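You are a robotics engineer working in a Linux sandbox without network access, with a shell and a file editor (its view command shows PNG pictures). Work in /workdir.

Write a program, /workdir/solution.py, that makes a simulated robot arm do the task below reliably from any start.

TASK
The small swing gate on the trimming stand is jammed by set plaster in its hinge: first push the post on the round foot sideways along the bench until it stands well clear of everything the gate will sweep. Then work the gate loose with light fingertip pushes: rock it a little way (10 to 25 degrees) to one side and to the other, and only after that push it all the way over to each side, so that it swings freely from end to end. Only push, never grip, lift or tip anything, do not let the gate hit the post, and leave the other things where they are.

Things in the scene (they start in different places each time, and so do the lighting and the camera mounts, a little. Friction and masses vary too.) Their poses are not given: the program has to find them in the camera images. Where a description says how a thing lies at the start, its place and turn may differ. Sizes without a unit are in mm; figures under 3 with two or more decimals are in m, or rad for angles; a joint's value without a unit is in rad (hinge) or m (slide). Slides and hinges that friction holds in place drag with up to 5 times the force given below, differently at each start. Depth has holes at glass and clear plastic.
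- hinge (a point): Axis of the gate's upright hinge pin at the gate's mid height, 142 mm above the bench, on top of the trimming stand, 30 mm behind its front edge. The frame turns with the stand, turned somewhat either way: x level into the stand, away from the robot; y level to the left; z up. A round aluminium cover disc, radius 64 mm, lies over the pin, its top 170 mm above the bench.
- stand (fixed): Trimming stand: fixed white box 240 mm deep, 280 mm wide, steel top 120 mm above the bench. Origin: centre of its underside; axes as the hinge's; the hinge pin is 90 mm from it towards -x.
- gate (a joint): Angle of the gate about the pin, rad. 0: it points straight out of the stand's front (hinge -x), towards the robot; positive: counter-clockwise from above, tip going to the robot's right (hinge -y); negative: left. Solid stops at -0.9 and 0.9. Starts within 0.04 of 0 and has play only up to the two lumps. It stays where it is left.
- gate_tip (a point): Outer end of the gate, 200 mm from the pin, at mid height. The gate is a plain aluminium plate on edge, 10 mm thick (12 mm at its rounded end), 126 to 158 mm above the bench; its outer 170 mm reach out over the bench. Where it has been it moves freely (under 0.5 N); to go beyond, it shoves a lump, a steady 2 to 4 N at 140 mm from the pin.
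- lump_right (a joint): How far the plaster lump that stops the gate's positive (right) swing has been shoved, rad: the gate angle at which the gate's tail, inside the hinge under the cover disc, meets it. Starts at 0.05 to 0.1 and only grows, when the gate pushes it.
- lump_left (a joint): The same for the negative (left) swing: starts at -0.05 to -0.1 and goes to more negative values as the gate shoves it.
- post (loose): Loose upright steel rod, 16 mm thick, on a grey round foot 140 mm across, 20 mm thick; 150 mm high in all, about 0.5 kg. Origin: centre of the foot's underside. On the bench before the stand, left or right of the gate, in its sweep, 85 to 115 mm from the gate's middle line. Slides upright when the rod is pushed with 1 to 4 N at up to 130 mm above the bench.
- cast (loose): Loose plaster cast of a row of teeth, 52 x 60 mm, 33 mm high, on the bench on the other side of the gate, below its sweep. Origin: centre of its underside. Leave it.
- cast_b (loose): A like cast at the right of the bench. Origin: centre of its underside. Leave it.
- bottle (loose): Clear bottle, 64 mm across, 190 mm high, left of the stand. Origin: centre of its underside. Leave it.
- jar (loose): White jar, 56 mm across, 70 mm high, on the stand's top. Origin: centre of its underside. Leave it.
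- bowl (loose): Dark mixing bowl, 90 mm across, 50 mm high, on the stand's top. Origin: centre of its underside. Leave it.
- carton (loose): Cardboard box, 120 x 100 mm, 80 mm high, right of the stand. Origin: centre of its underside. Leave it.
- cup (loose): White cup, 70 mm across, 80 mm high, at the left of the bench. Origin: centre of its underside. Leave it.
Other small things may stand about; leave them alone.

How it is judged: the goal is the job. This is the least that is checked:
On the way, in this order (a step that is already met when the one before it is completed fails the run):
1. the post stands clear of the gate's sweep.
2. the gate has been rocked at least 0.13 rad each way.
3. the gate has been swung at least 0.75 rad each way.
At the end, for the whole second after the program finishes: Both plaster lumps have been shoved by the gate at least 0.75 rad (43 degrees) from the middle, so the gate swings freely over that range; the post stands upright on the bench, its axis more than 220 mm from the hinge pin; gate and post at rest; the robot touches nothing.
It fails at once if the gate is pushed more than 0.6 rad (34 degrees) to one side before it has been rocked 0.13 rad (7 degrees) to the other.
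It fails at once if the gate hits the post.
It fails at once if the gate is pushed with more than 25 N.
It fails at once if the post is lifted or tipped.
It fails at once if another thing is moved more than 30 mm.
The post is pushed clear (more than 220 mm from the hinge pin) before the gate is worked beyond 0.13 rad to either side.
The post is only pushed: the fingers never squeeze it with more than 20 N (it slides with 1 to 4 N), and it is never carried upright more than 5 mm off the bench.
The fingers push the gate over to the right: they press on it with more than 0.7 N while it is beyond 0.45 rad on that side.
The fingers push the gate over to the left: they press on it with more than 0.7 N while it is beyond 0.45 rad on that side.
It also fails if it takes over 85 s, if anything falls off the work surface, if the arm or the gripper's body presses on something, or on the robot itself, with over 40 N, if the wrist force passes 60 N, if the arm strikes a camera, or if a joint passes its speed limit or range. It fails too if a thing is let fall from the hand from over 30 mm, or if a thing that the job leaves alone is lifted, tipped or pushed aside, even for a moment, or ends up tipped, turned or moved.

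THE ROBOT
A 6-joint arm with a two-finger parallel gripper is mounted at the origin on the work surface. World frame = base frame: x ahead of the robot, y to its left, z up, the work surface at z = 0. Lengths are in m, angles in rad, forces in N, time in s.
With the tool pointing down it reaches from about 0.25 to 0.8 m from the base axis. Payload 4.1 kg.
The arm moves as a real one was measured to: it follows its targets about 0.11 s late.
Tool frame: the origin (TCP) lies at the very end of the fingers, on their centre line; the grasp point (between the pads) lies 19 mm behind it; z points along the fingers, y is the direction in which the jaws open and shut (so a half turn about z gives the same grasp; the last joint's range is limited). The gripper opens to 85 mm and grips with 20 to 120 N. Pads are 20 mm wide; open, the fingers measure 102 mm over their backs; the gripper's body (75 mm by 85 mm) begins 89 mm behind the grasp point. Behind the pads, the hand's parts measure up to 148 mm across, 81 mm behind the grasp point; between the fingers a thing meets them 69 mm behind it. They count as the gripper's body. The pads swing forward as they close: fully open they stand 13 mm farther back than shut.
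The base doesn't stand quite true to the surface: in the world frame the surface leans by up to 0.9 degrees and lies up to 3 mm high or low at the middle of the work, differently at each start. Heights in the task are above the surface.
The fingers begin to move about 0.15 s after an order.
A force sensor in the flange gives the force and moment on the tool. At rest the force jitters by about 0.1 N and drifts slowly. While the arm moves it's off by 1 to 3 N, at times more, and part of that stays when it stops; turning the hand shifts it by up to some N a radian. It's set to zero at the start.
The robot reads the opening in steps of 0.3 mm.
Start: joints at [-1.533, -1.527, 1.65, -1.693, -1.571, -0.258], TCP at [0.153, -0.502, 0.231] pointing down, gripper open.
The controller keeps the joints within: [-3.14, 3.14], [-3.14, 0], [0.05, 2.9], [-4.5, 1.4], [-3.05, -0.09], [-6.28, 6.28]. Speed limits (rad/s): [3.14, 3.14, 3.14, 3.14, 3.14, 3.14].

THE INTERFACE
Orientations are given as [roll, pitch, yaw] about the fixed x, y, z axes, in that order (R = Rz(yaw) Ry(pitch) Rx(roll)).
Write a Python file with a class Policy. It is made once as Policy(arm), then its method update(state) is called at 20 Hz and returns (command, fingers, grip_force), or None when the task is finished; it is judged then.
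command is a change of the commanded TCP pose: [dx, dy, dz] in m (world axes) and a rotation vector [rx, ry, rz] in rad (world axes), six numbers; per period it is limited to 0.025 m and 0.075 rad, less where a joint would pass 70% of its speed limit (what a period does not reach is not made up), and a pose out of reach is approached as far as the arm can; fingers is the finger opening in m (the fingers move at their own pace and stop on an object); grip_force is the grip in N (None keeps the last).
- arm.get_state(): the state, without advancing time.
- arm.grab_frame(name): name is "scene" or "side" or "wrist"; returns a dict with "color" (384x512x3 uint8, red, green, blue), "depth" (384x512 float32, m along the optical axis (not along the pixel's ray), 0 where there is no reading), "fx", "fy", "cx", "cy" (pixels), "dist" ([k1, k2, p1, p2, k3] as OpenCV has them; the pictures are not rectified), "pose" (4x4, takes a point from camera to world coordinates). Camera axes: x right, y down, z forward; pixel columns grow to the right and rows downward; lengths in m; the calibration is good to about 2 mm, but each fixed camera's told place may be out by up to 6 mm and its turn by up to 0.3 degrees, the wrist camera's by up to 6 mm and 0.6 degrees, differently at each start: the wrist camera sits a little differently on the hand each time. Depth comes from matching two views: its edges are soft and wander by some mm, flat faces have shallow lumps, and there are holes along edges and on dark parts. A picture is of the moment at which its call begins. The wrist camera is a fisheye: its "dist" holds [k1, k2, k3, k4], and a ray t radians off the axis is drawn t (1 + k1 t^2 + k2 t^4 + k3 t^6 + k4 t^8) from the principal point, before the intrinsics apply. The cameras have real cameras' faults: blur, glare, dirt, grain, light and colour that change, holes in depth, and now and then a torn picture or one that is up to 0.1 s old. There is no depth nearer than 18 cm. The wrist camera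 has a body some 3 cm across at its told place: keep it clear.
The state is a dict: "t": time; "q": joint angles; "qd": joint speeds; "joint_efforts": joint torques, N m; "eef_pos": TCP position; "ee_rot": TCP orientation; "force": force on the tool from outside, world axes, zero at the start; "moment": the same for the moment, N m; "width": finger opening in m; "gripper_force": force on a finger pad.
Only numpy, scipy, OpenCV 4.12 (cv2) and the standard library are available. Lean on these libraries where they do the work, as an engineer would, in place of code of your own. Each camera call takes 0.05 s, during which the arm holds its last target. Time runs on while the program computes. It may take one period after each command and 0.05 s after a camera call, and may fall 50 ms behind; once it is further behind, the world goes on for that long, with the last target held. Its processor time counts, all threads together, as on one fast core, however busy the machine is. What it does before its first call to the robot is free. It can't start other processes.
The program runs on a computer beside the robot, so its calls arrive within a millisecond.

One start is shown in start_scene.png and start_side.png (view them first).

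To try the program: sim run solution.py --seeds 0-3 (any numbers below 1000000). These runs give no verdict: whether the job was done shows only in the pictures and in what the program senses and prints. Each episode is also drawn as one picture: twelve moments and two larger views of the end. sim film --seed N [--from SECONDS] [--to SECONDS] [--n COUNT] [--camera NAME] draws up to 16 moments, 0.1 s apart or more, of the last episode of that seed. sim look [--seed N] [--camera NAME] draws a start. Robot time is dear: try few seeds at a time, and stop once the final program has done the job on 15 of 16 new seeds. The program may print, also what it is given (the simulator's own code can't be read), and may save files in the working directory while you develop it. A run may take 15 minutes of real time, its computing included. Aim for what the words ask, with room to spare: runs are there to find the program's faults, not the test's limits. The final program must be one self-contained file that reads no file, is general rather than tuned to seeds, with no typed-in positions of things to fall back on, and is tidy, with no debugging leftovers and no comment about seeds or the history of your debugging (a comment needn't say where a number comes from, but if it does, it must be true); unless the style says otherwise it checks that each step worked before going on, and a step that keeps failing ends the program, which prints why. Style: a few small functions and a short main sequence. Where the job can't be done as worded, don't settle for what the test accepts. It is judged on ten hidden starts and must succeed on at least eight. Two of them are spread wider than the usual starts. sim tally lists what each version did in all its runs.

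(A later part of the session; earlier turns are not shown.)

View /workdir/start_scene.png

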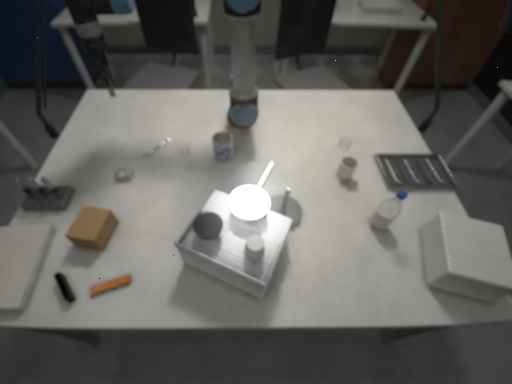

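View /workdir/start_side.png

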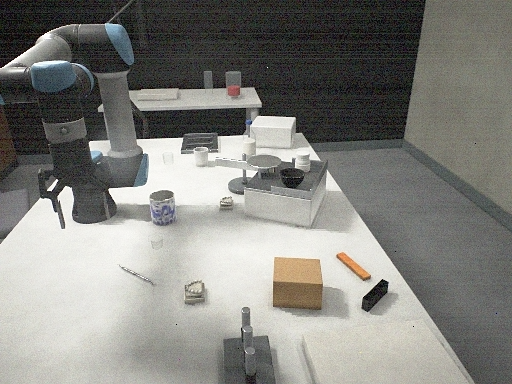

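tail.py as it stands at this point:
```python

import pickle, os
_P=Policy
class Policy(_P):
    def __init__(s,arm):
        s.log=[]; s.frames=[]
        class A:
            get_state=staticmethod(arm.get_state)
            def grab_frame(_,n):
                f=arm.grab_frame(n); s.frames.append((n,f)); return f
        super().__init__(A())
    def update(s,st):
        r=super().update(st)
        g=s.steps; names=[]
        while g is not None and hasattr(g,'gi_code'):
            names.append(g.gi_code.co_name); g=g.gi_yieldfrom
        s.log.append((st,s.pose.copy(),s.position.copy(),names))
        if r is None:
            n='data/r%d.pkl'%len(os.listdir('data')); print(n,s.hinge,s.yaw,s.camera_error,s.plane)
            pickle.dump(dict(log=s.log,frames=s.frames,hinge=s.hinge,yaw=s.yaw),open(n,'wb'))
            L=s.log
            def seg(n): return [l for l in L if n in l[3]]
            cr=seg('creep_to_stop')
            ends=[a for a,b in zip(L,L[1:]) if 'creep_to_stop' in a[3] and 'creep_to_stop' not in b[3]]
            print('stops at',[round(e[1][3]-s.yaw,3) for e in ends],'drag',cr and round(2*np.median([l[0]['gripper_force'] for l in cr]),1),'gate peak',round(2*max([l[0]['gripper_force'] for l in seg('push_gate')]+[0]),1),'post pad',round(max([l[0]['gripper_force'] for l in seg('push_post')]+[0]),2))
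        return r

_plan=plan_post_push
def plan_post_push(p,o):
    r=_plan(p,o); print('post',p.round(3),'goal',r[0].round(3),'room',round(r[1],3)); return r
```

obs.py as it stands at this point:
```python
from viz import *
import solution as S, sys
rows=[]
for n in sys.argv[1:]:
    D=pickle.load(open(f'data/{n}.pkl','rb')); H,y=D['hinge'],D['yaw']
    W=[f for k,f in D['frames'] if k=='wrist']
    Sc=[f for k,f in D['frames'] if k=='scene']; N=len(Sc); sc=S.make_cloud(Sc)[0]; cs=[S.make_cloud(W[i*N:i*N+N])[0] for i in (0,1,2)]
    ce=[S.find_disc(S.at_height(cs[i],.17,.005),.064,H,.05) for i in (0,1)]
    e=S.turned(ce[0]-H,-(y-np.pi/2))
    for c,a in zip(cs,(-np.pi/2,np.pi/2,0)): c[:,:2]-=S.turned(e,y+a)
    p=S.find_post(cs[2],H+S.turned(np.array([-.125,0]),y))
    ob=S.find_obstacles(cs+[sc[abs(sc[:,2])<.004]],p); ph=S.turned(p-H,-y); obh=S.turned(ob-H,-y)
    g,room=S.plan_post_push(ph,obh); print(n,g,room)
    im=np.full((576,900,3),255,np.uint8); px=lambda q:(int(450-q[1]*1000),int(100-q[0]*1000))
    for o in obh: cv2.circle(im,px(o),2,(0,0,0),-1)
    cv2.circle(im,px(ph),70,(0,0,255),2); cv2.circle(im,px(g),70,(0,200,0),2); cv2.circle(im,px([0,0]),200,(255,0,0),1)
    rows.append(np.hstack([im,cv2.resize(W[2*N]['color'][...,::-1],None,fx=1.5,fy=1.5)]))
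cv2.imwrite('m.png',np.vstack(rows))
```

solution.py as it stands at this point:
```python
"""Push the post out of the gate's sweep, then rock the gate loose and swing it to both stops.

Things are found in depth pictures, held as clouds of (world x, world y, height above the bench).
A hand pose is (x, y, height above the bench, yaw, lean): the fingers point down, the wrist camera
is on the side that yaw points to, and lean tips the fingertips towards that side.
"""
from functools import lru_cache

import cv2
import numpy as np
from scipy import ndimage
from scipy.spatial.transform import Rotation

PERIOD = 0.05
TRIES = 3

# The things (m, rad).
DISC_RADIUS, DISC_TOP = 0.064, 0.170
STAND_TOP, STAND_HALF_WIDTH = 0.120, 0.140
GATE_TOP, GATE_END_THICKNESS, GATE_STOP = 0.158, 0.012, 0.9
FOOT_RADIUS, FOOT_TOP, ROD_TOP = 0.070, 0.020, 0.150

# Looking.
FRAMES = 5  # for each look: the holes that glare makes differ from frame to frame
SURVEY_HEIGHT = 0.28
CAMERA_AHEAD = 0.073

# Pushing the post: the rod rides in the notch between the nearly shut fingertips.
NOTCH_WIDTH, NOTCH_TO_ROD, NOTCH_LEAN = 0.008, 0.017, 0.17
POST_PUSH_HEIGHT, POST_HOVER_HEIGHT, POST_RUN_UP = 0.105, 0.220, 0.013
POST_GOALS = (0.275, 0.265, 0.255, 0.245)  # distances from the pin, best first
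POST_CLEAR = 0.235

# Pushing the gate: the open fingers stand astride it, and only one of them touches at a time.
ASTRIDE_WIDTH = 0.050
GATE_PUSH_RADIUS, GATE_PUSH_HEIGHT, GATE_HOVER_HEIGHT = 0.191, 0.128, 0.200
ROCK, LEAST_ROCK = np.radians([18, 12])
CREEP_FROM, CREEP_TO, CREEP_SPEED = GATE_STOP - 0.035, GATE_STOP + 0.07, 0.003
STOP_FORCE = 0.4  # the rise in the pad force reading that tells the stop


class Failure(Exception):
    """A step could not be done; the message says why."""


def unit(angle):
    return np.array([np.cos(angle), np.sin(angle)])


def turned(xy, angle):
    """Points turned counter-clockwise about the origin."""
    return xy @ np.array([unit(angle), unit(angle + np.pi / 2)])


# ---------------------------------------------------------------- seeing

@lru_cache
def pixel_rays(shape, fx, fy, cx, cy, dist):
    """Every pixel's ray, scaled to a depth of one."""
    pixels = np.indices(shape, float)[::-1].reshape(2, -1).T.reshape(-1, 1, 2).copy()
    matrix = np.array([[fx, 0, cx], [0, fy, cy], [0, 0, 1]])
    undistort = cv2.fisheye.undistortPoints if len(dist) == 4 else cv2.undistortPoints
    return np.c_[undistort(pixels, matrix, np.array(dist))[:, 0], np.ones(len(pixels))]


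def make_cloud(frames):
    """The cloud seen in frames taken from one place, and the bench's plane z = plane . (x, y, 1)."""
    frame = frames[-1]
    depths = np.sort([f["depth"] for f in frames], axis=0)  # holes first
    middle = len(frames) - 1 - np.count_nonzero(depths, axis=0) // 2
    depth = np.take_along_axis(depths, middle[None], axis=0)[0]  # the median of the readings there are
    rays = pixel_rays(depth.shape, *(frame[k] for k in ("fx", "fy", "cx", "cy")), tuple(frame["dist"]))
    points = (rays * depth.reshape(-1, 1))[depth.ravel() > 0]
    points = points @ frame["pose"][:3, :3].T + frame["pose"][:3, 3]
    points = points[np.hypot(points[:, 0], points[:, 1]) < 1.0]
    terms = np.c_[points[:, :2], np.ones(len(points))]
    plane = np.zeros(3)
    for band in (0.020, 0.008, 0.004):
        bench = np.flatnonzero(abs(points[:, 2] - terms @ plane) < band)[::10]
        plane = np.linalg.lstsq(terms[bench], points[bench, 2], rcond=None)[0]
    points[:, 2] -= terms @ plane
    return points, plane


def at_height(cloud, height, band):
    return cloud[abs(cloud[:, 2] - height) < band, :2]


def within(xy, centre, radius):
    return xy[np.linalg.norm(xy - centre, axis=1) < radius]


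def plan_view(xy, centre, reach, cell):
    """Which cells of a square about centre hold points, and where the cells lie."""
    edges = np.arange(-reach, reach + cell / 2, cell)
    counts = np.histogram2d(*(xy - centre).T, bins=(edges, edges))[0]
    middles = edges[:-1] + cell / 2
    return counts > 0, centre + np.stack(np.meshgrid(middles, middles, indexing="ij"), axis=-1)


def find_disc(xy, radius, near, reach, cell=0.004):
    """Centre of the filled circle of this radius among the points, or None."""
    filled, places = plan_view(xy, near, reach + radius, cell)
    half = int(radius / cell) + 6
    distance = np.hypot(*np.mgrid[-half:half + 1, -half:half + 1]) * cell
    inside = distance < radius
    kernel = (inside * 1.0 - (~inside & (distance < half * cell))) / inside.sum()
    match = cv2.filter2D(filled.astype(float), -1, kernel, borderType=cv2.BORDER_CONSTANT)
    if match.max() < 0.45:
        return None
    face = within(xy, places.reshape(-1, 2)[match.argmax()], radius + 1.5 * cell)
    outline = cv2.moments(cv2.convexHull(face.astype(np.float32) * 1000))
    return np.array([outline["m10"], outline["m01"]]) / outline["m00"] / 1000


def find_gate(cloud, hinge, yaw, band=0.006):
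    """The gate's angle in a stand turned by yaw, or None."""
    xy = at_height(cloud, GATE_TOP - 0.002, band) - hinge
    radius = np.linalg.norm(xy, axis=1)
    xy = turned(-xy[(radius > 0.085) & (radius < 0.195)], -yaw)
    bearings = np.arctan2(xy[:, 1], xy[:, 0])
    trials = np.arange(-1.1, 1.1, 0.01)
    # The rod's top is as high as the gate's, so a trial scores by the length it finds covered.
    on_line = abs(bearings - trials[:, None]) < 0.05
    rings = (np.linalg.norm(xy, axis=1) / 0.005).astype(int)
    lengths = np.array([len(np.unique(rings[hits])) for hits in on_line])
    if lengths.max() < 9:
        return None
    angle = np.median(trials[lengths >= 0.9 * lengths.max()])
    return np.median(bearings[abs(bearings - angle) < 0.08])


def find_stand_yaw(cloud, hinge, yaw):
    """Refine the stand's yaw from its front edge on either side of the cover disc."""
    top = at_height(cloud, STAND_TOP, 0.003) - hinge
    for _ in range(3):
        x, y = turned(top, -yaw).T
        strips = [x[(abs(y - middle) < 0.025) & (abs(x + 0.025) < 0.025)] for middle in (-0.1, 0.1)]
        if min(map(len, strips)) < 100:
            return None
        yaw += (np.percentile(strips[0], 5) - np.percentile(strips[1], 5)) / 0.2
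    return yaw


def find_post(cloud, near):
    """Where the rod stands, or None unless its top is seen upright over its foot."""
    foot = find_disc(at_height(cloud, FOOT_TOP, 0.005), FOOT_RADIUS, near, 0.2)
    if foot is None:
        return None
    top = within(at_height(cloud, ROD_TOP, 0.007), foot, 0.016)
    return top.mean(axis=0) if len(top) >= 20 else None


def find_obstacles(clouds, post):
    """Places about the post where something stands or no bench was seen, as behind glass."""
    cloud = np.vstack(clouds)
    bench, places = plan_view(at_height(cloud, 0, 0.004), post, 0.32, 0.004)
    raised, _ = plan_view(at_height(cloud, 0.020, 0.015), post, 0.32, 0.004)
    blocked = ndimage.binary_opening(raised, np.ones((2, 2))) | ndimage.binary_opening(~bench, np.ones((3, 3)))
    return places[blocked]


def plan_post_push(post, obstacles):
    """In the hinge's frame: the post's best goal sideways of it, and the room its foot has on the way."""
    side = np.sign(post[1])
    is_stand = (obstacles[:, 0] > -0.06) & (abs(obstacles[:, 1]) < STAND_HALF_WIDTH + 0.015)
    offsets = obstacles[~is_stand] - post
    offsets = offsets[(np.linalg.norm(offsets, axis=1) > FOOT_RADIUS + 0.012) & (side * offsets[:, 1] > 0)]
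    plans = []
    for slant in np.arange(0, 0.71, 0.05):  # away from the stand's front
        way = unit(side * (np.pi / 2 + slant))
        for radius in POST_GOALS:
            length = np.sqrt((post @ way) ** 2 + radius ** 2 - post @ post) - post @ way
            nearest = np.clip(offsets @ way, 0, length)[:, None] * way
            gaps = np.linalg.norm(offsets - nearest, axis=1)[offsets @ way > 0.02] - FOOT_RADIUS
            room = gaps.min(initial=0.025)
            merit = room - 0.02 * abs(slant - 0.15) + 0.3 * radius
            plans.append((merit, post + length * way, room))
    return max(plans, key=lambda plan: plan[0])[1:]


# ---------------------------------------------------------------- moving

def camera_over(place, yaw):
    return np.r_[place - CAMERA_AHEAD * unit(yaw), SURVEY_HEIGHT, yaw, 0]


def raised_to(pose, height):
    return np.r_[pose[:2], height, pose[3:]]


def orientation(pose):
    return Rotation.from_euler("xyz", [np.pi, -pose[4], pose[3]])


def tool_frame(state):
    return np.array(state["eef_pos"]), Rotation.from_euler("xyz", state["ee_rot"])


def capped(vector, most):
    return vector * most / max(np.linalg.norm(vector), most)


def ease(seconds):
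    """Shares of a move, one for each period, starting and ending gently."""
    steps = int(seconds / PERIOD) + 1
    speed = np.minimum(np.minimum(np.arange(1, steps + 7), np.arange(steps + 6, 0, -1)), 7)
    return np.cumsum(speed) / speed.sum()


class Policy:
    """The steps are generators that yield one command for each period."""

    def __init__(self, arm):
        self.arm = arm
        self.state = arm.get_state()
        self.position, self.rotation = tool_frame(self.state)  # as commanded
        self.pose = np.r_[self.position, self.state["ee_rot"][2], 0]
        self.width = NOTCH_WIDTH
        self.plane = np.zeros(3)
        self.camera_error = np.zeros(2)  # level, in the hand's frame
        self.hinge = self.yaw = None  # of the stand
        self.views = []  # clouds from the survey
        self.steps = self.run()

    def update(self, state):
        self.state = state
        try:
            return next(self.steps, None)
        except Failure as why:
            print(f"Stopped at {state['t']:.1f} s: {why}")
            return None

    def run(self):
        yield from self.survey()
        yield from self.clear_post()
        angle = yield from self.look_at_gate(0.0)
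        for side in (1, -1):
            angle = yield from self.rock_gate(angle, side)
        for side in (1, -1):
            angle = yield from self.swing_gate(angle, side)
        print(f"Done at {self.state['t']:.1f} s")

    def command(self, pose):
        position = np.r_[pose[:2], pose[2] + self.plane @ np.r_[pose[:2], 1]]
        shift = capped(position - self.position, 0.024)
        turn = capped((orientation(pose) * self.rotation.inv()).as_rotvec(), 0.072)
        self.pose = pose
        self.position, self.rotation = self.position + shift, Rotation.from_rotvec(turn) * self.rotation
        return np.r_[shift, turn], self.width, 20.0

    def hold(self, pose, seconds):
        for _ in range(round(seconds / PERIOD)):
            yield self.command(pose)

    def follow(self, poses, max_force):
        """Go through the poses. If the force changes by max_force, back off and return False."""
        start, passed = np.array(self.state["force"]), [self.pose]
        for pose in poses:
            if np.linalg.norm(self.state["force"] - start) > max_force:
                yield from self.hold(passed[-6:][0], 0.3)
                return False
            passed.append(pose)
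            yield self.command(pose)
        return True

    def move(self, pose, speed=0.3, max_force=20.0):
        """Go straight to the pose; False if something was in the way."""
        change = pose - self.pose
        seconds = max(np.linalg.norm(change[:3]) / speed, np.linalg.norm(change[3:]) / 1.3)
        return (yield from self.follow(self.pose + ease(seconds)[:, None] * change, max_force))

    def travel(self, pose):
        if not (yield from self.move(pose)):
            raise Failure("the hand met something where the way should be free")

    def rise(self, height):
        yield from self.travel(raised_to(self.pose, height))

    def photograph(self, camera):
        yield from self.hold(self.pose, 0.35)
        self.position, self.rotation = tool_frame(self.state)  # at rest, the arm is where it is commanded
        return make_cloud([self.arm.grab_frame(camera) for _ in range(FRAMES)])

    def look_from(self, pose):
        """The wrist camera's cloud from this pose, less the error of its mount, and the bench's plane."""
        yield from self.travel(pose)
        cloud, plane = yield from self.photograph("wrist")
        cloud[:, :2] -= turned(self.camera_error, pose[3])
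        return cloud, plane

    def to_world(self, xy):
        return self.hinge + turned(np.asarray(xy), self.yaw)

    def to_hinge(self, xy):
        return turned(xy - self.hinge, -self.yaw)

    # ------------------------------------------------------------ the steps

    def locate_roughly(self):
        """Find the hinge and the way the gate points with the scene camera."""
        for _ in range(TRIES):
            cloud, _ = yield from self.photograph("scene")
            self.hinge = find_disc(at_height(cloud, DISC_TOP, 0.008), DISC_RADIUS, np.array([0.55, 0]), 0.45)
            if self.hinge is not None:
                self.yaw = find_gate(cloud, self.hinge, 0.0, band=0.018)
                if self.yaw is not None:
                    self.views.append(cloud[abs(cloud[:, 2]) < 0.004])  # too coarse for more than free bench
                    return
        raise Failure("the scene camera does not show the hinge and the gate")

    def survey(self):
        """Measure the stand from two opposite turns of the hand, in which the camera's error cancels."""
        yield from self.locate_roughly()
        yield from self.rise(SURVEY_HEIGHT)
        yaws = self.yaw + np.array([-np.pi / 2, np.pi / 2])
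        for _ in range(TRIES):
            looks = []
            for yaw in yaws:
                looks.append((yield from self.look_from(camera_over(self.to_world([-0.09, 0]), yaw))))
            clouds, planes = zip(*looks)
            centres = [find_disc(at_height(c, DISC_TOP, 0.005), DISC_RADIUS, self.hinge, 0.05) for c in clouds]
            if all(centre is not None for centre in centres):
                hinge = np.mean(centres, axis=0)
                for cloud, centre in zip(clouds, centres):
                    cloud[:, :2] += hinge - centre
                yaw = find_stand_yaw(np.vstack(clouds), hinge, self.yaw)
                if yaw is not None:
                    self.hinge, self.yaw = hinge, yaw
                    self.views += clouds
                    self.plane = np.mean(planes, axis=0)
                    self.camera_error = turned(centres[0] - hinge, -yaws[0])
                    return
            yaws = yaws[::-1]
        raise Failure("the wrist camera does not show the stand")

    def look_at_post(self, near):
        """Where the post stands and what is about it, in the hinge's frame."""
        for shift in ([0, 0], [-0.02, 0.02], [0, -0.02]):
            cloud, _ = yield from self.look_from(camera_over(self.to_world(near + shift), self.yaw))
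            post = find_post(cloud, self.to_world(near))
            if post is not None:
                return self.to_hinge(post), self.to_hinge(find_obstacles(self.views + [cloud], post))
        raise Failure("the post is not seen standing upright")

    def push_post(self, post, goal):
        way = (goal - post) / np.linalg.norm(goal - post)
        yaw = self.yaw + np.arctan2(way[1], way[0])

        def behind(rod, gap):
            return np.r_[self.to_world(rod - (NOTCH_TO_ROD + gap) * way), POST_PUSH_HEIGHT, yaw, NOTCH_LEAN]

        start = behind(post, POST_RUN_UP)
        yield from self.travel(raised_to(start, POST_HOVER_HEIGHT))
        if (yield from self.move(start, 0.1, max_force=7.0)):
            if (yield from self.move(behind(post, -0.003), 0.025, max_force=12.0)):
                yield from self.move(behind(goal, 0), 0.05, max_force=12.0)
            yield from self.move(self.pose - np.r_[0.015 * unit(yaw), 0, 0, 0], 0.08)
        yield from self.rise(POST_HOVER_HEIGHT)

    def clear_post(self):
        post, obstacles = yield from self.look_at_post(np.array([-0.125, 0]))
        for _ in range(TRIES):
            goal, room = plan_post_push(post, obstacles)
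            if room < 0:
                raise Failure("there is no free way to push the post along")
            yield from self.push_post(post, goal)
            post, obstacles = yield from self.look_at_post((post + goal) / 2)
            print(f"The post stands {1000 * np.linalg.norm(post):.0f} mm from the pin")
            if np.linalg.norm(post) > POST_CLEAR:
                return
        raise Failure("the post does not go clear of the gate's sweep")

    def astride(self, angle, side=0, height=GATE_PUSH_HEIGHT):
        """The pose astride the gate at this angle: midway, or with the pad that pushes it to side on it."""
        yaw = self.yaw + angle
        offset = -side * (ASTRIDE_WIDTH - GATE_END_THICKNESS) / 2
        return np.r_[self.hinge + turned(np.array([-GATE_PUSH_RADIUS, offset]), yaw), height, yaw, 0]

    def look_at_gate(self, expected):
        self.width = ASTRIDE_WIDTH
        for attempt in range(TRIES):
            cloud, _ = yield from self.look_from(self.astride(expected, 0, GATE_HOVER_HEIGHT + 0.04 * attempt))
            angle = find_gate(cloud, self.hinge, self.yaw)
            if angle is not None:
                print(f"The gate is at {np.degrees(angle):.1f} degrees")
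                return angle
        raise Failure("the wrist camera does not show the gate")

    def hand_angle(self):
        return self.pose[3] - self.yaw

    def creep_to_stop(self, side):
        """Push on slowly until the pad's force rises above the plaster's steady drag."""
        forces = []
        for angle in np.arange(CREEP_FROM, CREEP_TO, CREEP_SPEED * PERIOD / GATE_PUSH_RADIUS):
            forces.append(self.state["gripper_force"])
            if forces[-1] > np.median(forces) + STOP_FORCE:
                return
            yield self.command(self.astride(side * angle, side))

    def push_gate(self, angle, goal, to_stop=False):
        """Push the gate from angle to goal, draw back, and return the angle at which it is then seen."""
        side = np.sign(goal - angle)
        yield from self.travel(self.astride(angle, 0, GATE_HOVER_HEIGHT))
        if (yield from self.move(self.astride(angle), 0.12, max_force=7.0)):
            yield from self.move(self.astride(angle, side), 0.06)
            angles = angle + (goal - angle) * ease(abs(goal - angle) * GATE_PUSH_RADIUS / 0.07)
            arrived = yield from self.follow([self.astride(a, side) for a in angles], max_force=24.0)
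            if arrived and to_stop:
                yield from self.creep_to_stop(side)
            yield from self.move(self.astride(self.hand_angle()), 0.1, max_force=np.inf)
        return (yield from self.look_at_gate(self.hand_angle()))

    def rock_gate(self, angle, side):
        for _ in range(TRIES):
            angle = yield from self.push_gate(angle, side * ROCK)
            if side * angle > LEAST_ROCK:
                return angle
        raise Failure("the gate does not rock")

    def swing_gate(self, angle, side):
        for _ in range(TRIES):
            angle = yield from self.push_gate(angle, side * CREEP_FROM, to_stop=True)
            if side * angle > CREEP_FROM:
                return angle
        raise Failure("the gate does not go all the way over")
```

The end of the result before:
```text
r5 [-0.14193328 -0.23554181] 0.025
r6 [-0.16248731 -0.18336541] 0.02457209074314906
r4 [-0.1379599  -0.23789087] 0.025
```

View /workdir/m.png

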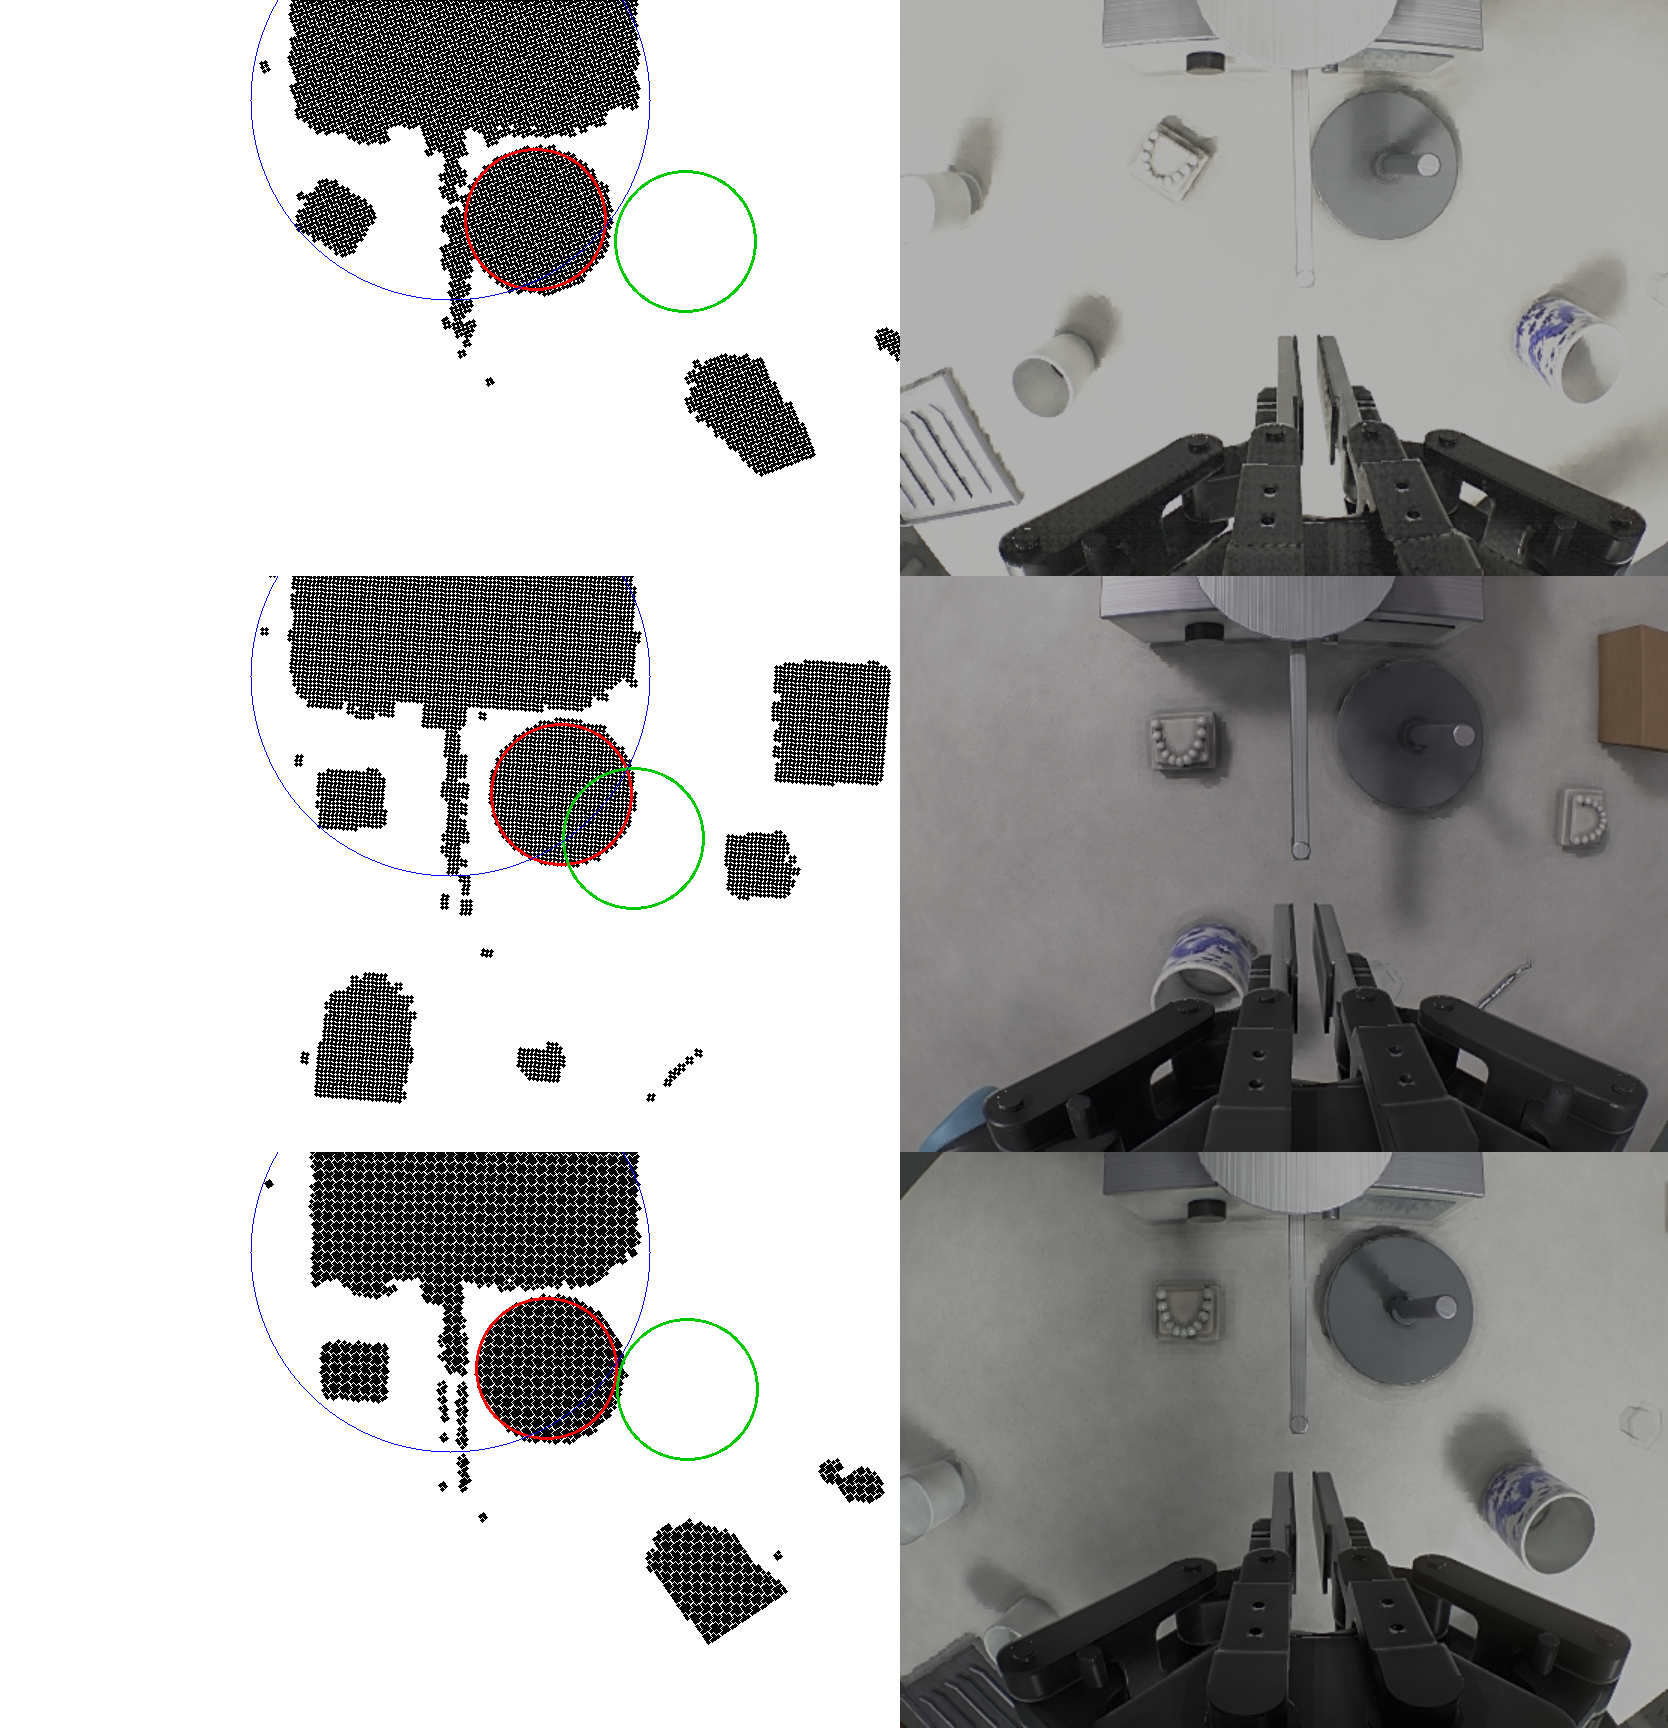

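```bash
cd /workdir; python3 - <<'E'
s=open('solution.py').read()
def rep(a,b):
    global s
    assert s.count(a)==1,a
    s=s.replace(a,b)
rep('"""Which cells of a square about centre hold points, and where the cells lie."""','"""How many points each cell of a square about centre holds, and where the cells lie."""')
rep("return counts > 0, centre","return counts, centre")
rep("filled, places = plan_view(xy, near","counts, places = plan_view(xy, near")
rep("filled.astype(float)","np.minimum(counts, 1)")
rep("""    blocked = ndimage.binary_opening(raised, np.ones((2, 2))) | ndimage.binary_opening(~bench, np.ones((3, 3)))
    return places[blocked]""","""    solid = (raised >= 3) & (raised > bench / 2)  # stray readings along depth edges are sparse
    unseen = ndimage.binary_opening(bench == 0, np.ones((3, 3)))
    return places[solid | unseen]""")
open('solution.py','w').write(s)
E
python3 obs.py r5 r6 r7
```

View /workdir/m.png

```text
r5 [-0.14193328 -0.23554181] 0.025
r6 [-0.16248731 -0.18336541] 0.02457209074314906
r7 [-0.14412378 -0.23420789] 0.025
```

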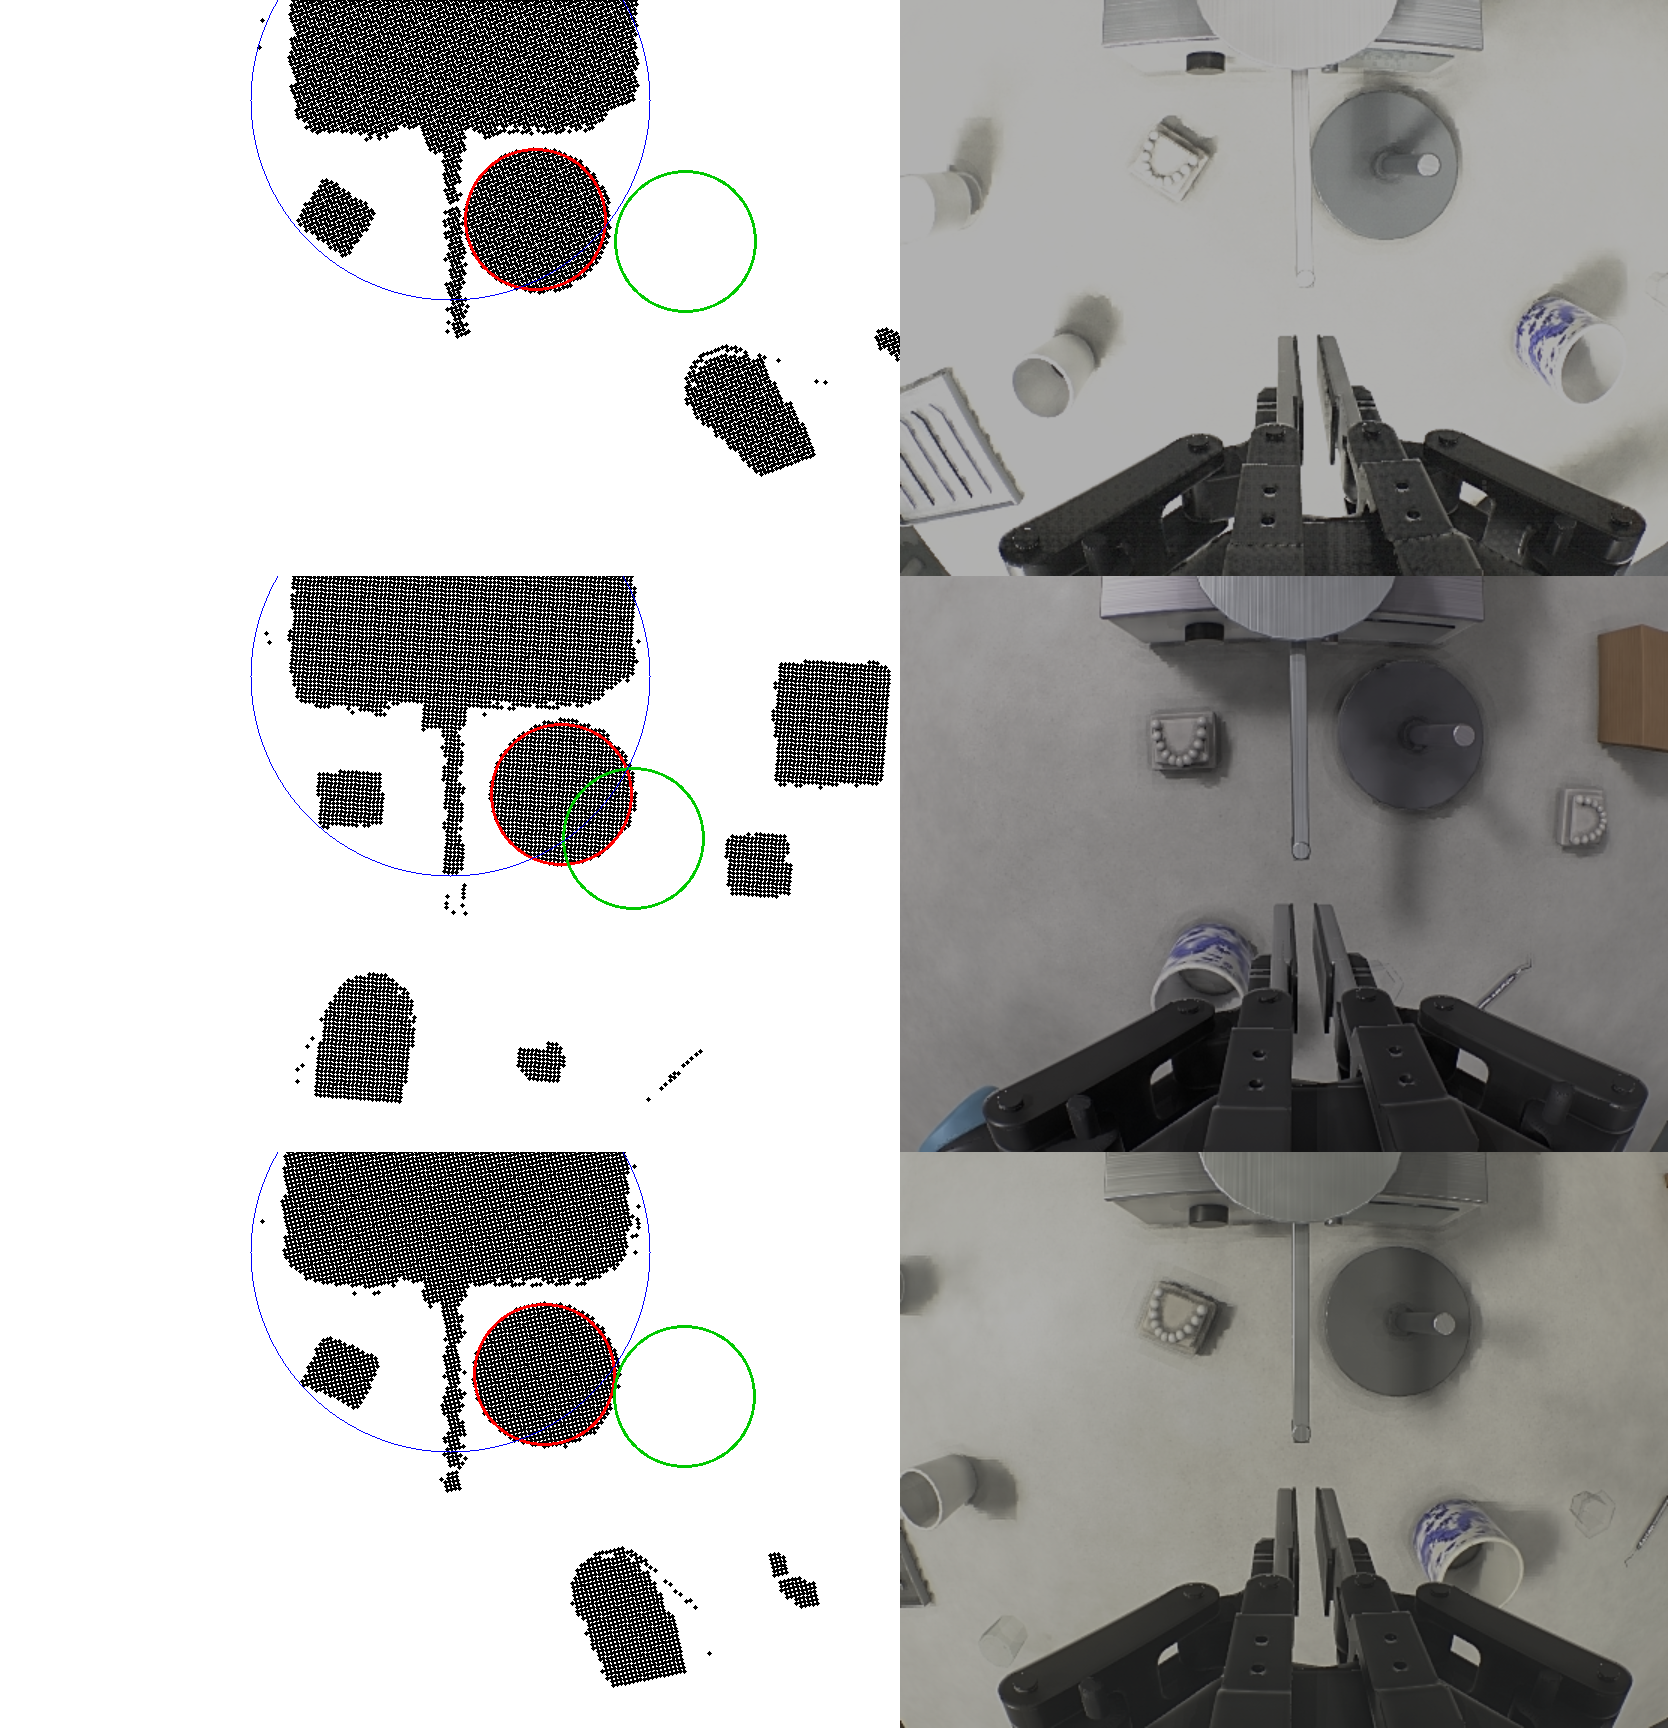

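```bash
cd /workdir; python3 - <<'E'
s=open('solution.py').read()
def rep(a,b):
    global s
    assert s.count(a)==1,a
    s=s.replace(a,b)
rep('''"""In the hinge's frame: the post's best goal sideways of it, and the room its foot has on the way."""''','''"""In the hinge's frame: a goal for the post, sideways of it and far out, with room for its foot."""''')
rep("np.arange(0, 0.71, 0.05)","np.arange(0, 1.01, 0.05)")
rep("""            merit = room - 0.02 * abs(slant - 0.15) + 0.3 * radius
            plans.append((merit, post + length * way, room))
    return max(plans, key=lambda plan: plan[0])[1:]
""","""            if room > 0.003:
                plans.append((room - 0.04 * (slant - 0.15) ** 2 + 0.3 * radius, post + length * way))
    if not plans:
        raise Failure("there is no free way to push the post along")
    return max(plans, key=lambda plan: plan[0])[1]
""")
rep("""            goal, room = plan_post_push(post, obstacles)
            if room < 0:
                raise Failure("there is no free way to push the post along")
""","""            goal = plan_post_push(post, obstacles)
""")
open('solution.py','w').write(s)
s=open('tail.py').read().replace("'goal',r[0].round(3),'room',round(r[1],3)","'goal',r.round(3)"); open('tail.py','w').write(s)
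s=open('obs.py').read().replace("g,room=S.plan_post_push(ph,obh); print(n,g,room)","g=S.plan_post_push(ph,obh); print(n,g)"); open('obs.py','w').write(s)
E
python3 obs.py r5 r6 r7; cat solution.py tail.py > dev.py; sim run dev.py --seeds 0;  sim run dev.py --seeds 5-7
```

```text
r5 [-0.14193328 -0.23554181]
r6 [-0.16248731 -0.18336541]
r7 [-0.14412378 -0.23420789]
seed 0: stopped at 54.15 s: the program stopped with an error, or used up its computing time (54.15 s)
  peaks (forces smoothed over 0.04 s; joint_speed as a share of its limit): {'wrist_N': 9.55, 'joint_speed': 0.46}
  printed:
    Traceback (most recent call last):
      File "/workdir/dev.py", line 448, in update
        pickle.dump(dict(log=s.log,frames=s.frames,hinge=s.hinge,yaw=s.yaw),open(n,'wb'))
        ~~~~~~~~~~~^^^^^^^^^^^^^^^^^^^^^^^^^^^^^^^^^^^^^^^^^^^^^^^^^^^^^^^^^^^^^^^^^^^^^^
    OSError: [Errno 27] File too large
    post [-0.12  -0.085] goal [-0.142 -0.235]
    The post stands 273 mm from the pin
    The gate is at 1.5 degrees
    The gate is at 17.2 degrees
    The gate is at -17.0 degrees
    The gate is at 50.9 degrees
    The gate is at -51.5 degrees
    Done at 53.9 s
    data/r9.pkl [0.62767644 0.07625003] -0.35694232837410433 [-2.72844760e-03 -4.78910135e-05] [-0.00276926  0.00418481  0.0072556 ]
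seed 0 drawn, picture: /workdir/pics/film_12_0.png
1 run
seed 5: stopped at 53.90 s: the program stopped with an error, or used up its computing time (53.9 s)
  peaks (forces smoothed over 0.04 s; joint_speed as a share of its limit): {'wrist_N': 8.5, 'joint_speed': 0.48}
  printed:
    Traceback (most recent call last):
      File "/workdir/dev.py", line 448, in update
        pickle.dump(dict(log=s.log,frames=s.frames,hinge=s.hinge,yaw=s.yaw),open(n,'wb'))
        ~~~~~~~~~~~^^^^^^^^^^^^^^^^^^^^^^^^^^^^^^^^^^^^^^^^^^^^^^^^^^^^^^^^^^^^^^^^^^^^^^
    OSError: [Errno 27] File too large
    post [-0.124  0.096] goal [-0.145  0.234]
    The post stands 271 mm from the pin
    The gate is at -1.2 degrees
    The gate is at 16.9 degrees
    The gate is at -17.8 degrees
    The gate is at 50.8 degrees
    The gate is at -51.7 degrees
    Done at 53.6 s
    data/r11.pkl [0.5914132  0.10110878] -0.37843192219500665 [ 0.00492433 -0.00147124] [-0.00247576  0.00868698 -0.00056969]
seed 6: stopped at 53.25 s: the program stopped with an error, or used up its computing time (53.25 s)
  peaks (forces smoothed over 0.04 s; joint_speed as a share of its limit): {'wrist_N': 9.51, 'joint_speed': 0.44}
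  printed:
    Traceback (most recent call last):
      File "/workdir/dev.py", line 448, in update
        pickle.dump(dict(log=s.log,frames=s.frames,hinge=s.hinge,yaw=s.yaw),open(n,'wb'))
        ~~~~~~~~~~~^^^^^^^^^^^^^^^^^^^^^^^^^^^^^^^^^^^^^^^^^^^^^^^^^^^^^^^^^^^^^^^^^^^^^^
    OSError: [Errno 27] File too large
    post [-0.116  0.103] goal [-0.137  0.239]
    The post stands 272 mm from the pin
    The gate is at -1.1 degrees
    The gate is at 17.3 degrees
    The gate is at -17.0 degrees
    The gate is at 51.0 degrees
    The gate is at -51.3 degrees
    Done at 53.0 s
    data/r12.pkl [ 0.63315943 -0.04211748] -0.06961783571391714 [ 3.53201457e-05 -7.29906037e-04] [-0.01410864 -0.00099575  0.01425277]
seed 7: stopped at 54.20 s: the program stopped with an error, or used up its computing time (54.2 s)
  peaks (forces smoothed over 0.04 s; joint_speed as a share of its limit): {'wrist_N': 8.92, 'joint_speed': 0.45}
  printed:
    Traceback (most recent call last):
      File "/workdir/dev.py", line 448, in update
        pickle.dump(dict(log=s.log,frames=s.frames,hinge=s.hinge,yaw=s.yaw),open(n,'wb'))
        ~~~~~~~~~~~^^^^^^^^^^^^^^^^^^^^^^^^^^^^^^^^^^^^^^^^^^^^^^^^^^^^^^^^^^^^^^^^^^^^^^
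    OSError: [Errno 27] File too large
    post [-0.117 -0.099] goal [-0.138 -0.238]
    The post stands 274 mm from the pin
    The gate is at -2.8 degrees
    The gate is at 16.9 degrees
    The gate is at -17.2 degrees
    The gate is at 50.5 degrees
    The gate is at -51.7 degrees
    Done at 54.0 s
    data/r10.pkl [0.61972539 0.19658023] 0.09241305548765293 [-0.00052997  0.00202925] [5.28202574e-03 7.78571457e-03 8.88624393e-05]
seed 5 drawn, picture: /workdir/pics/film_15_5.png
seed 6 drawn, picture: /workdir/pics/film_15_6.png
seed 7 drawn, picture: /workdir/pics/film_15_7.png
3 run
```

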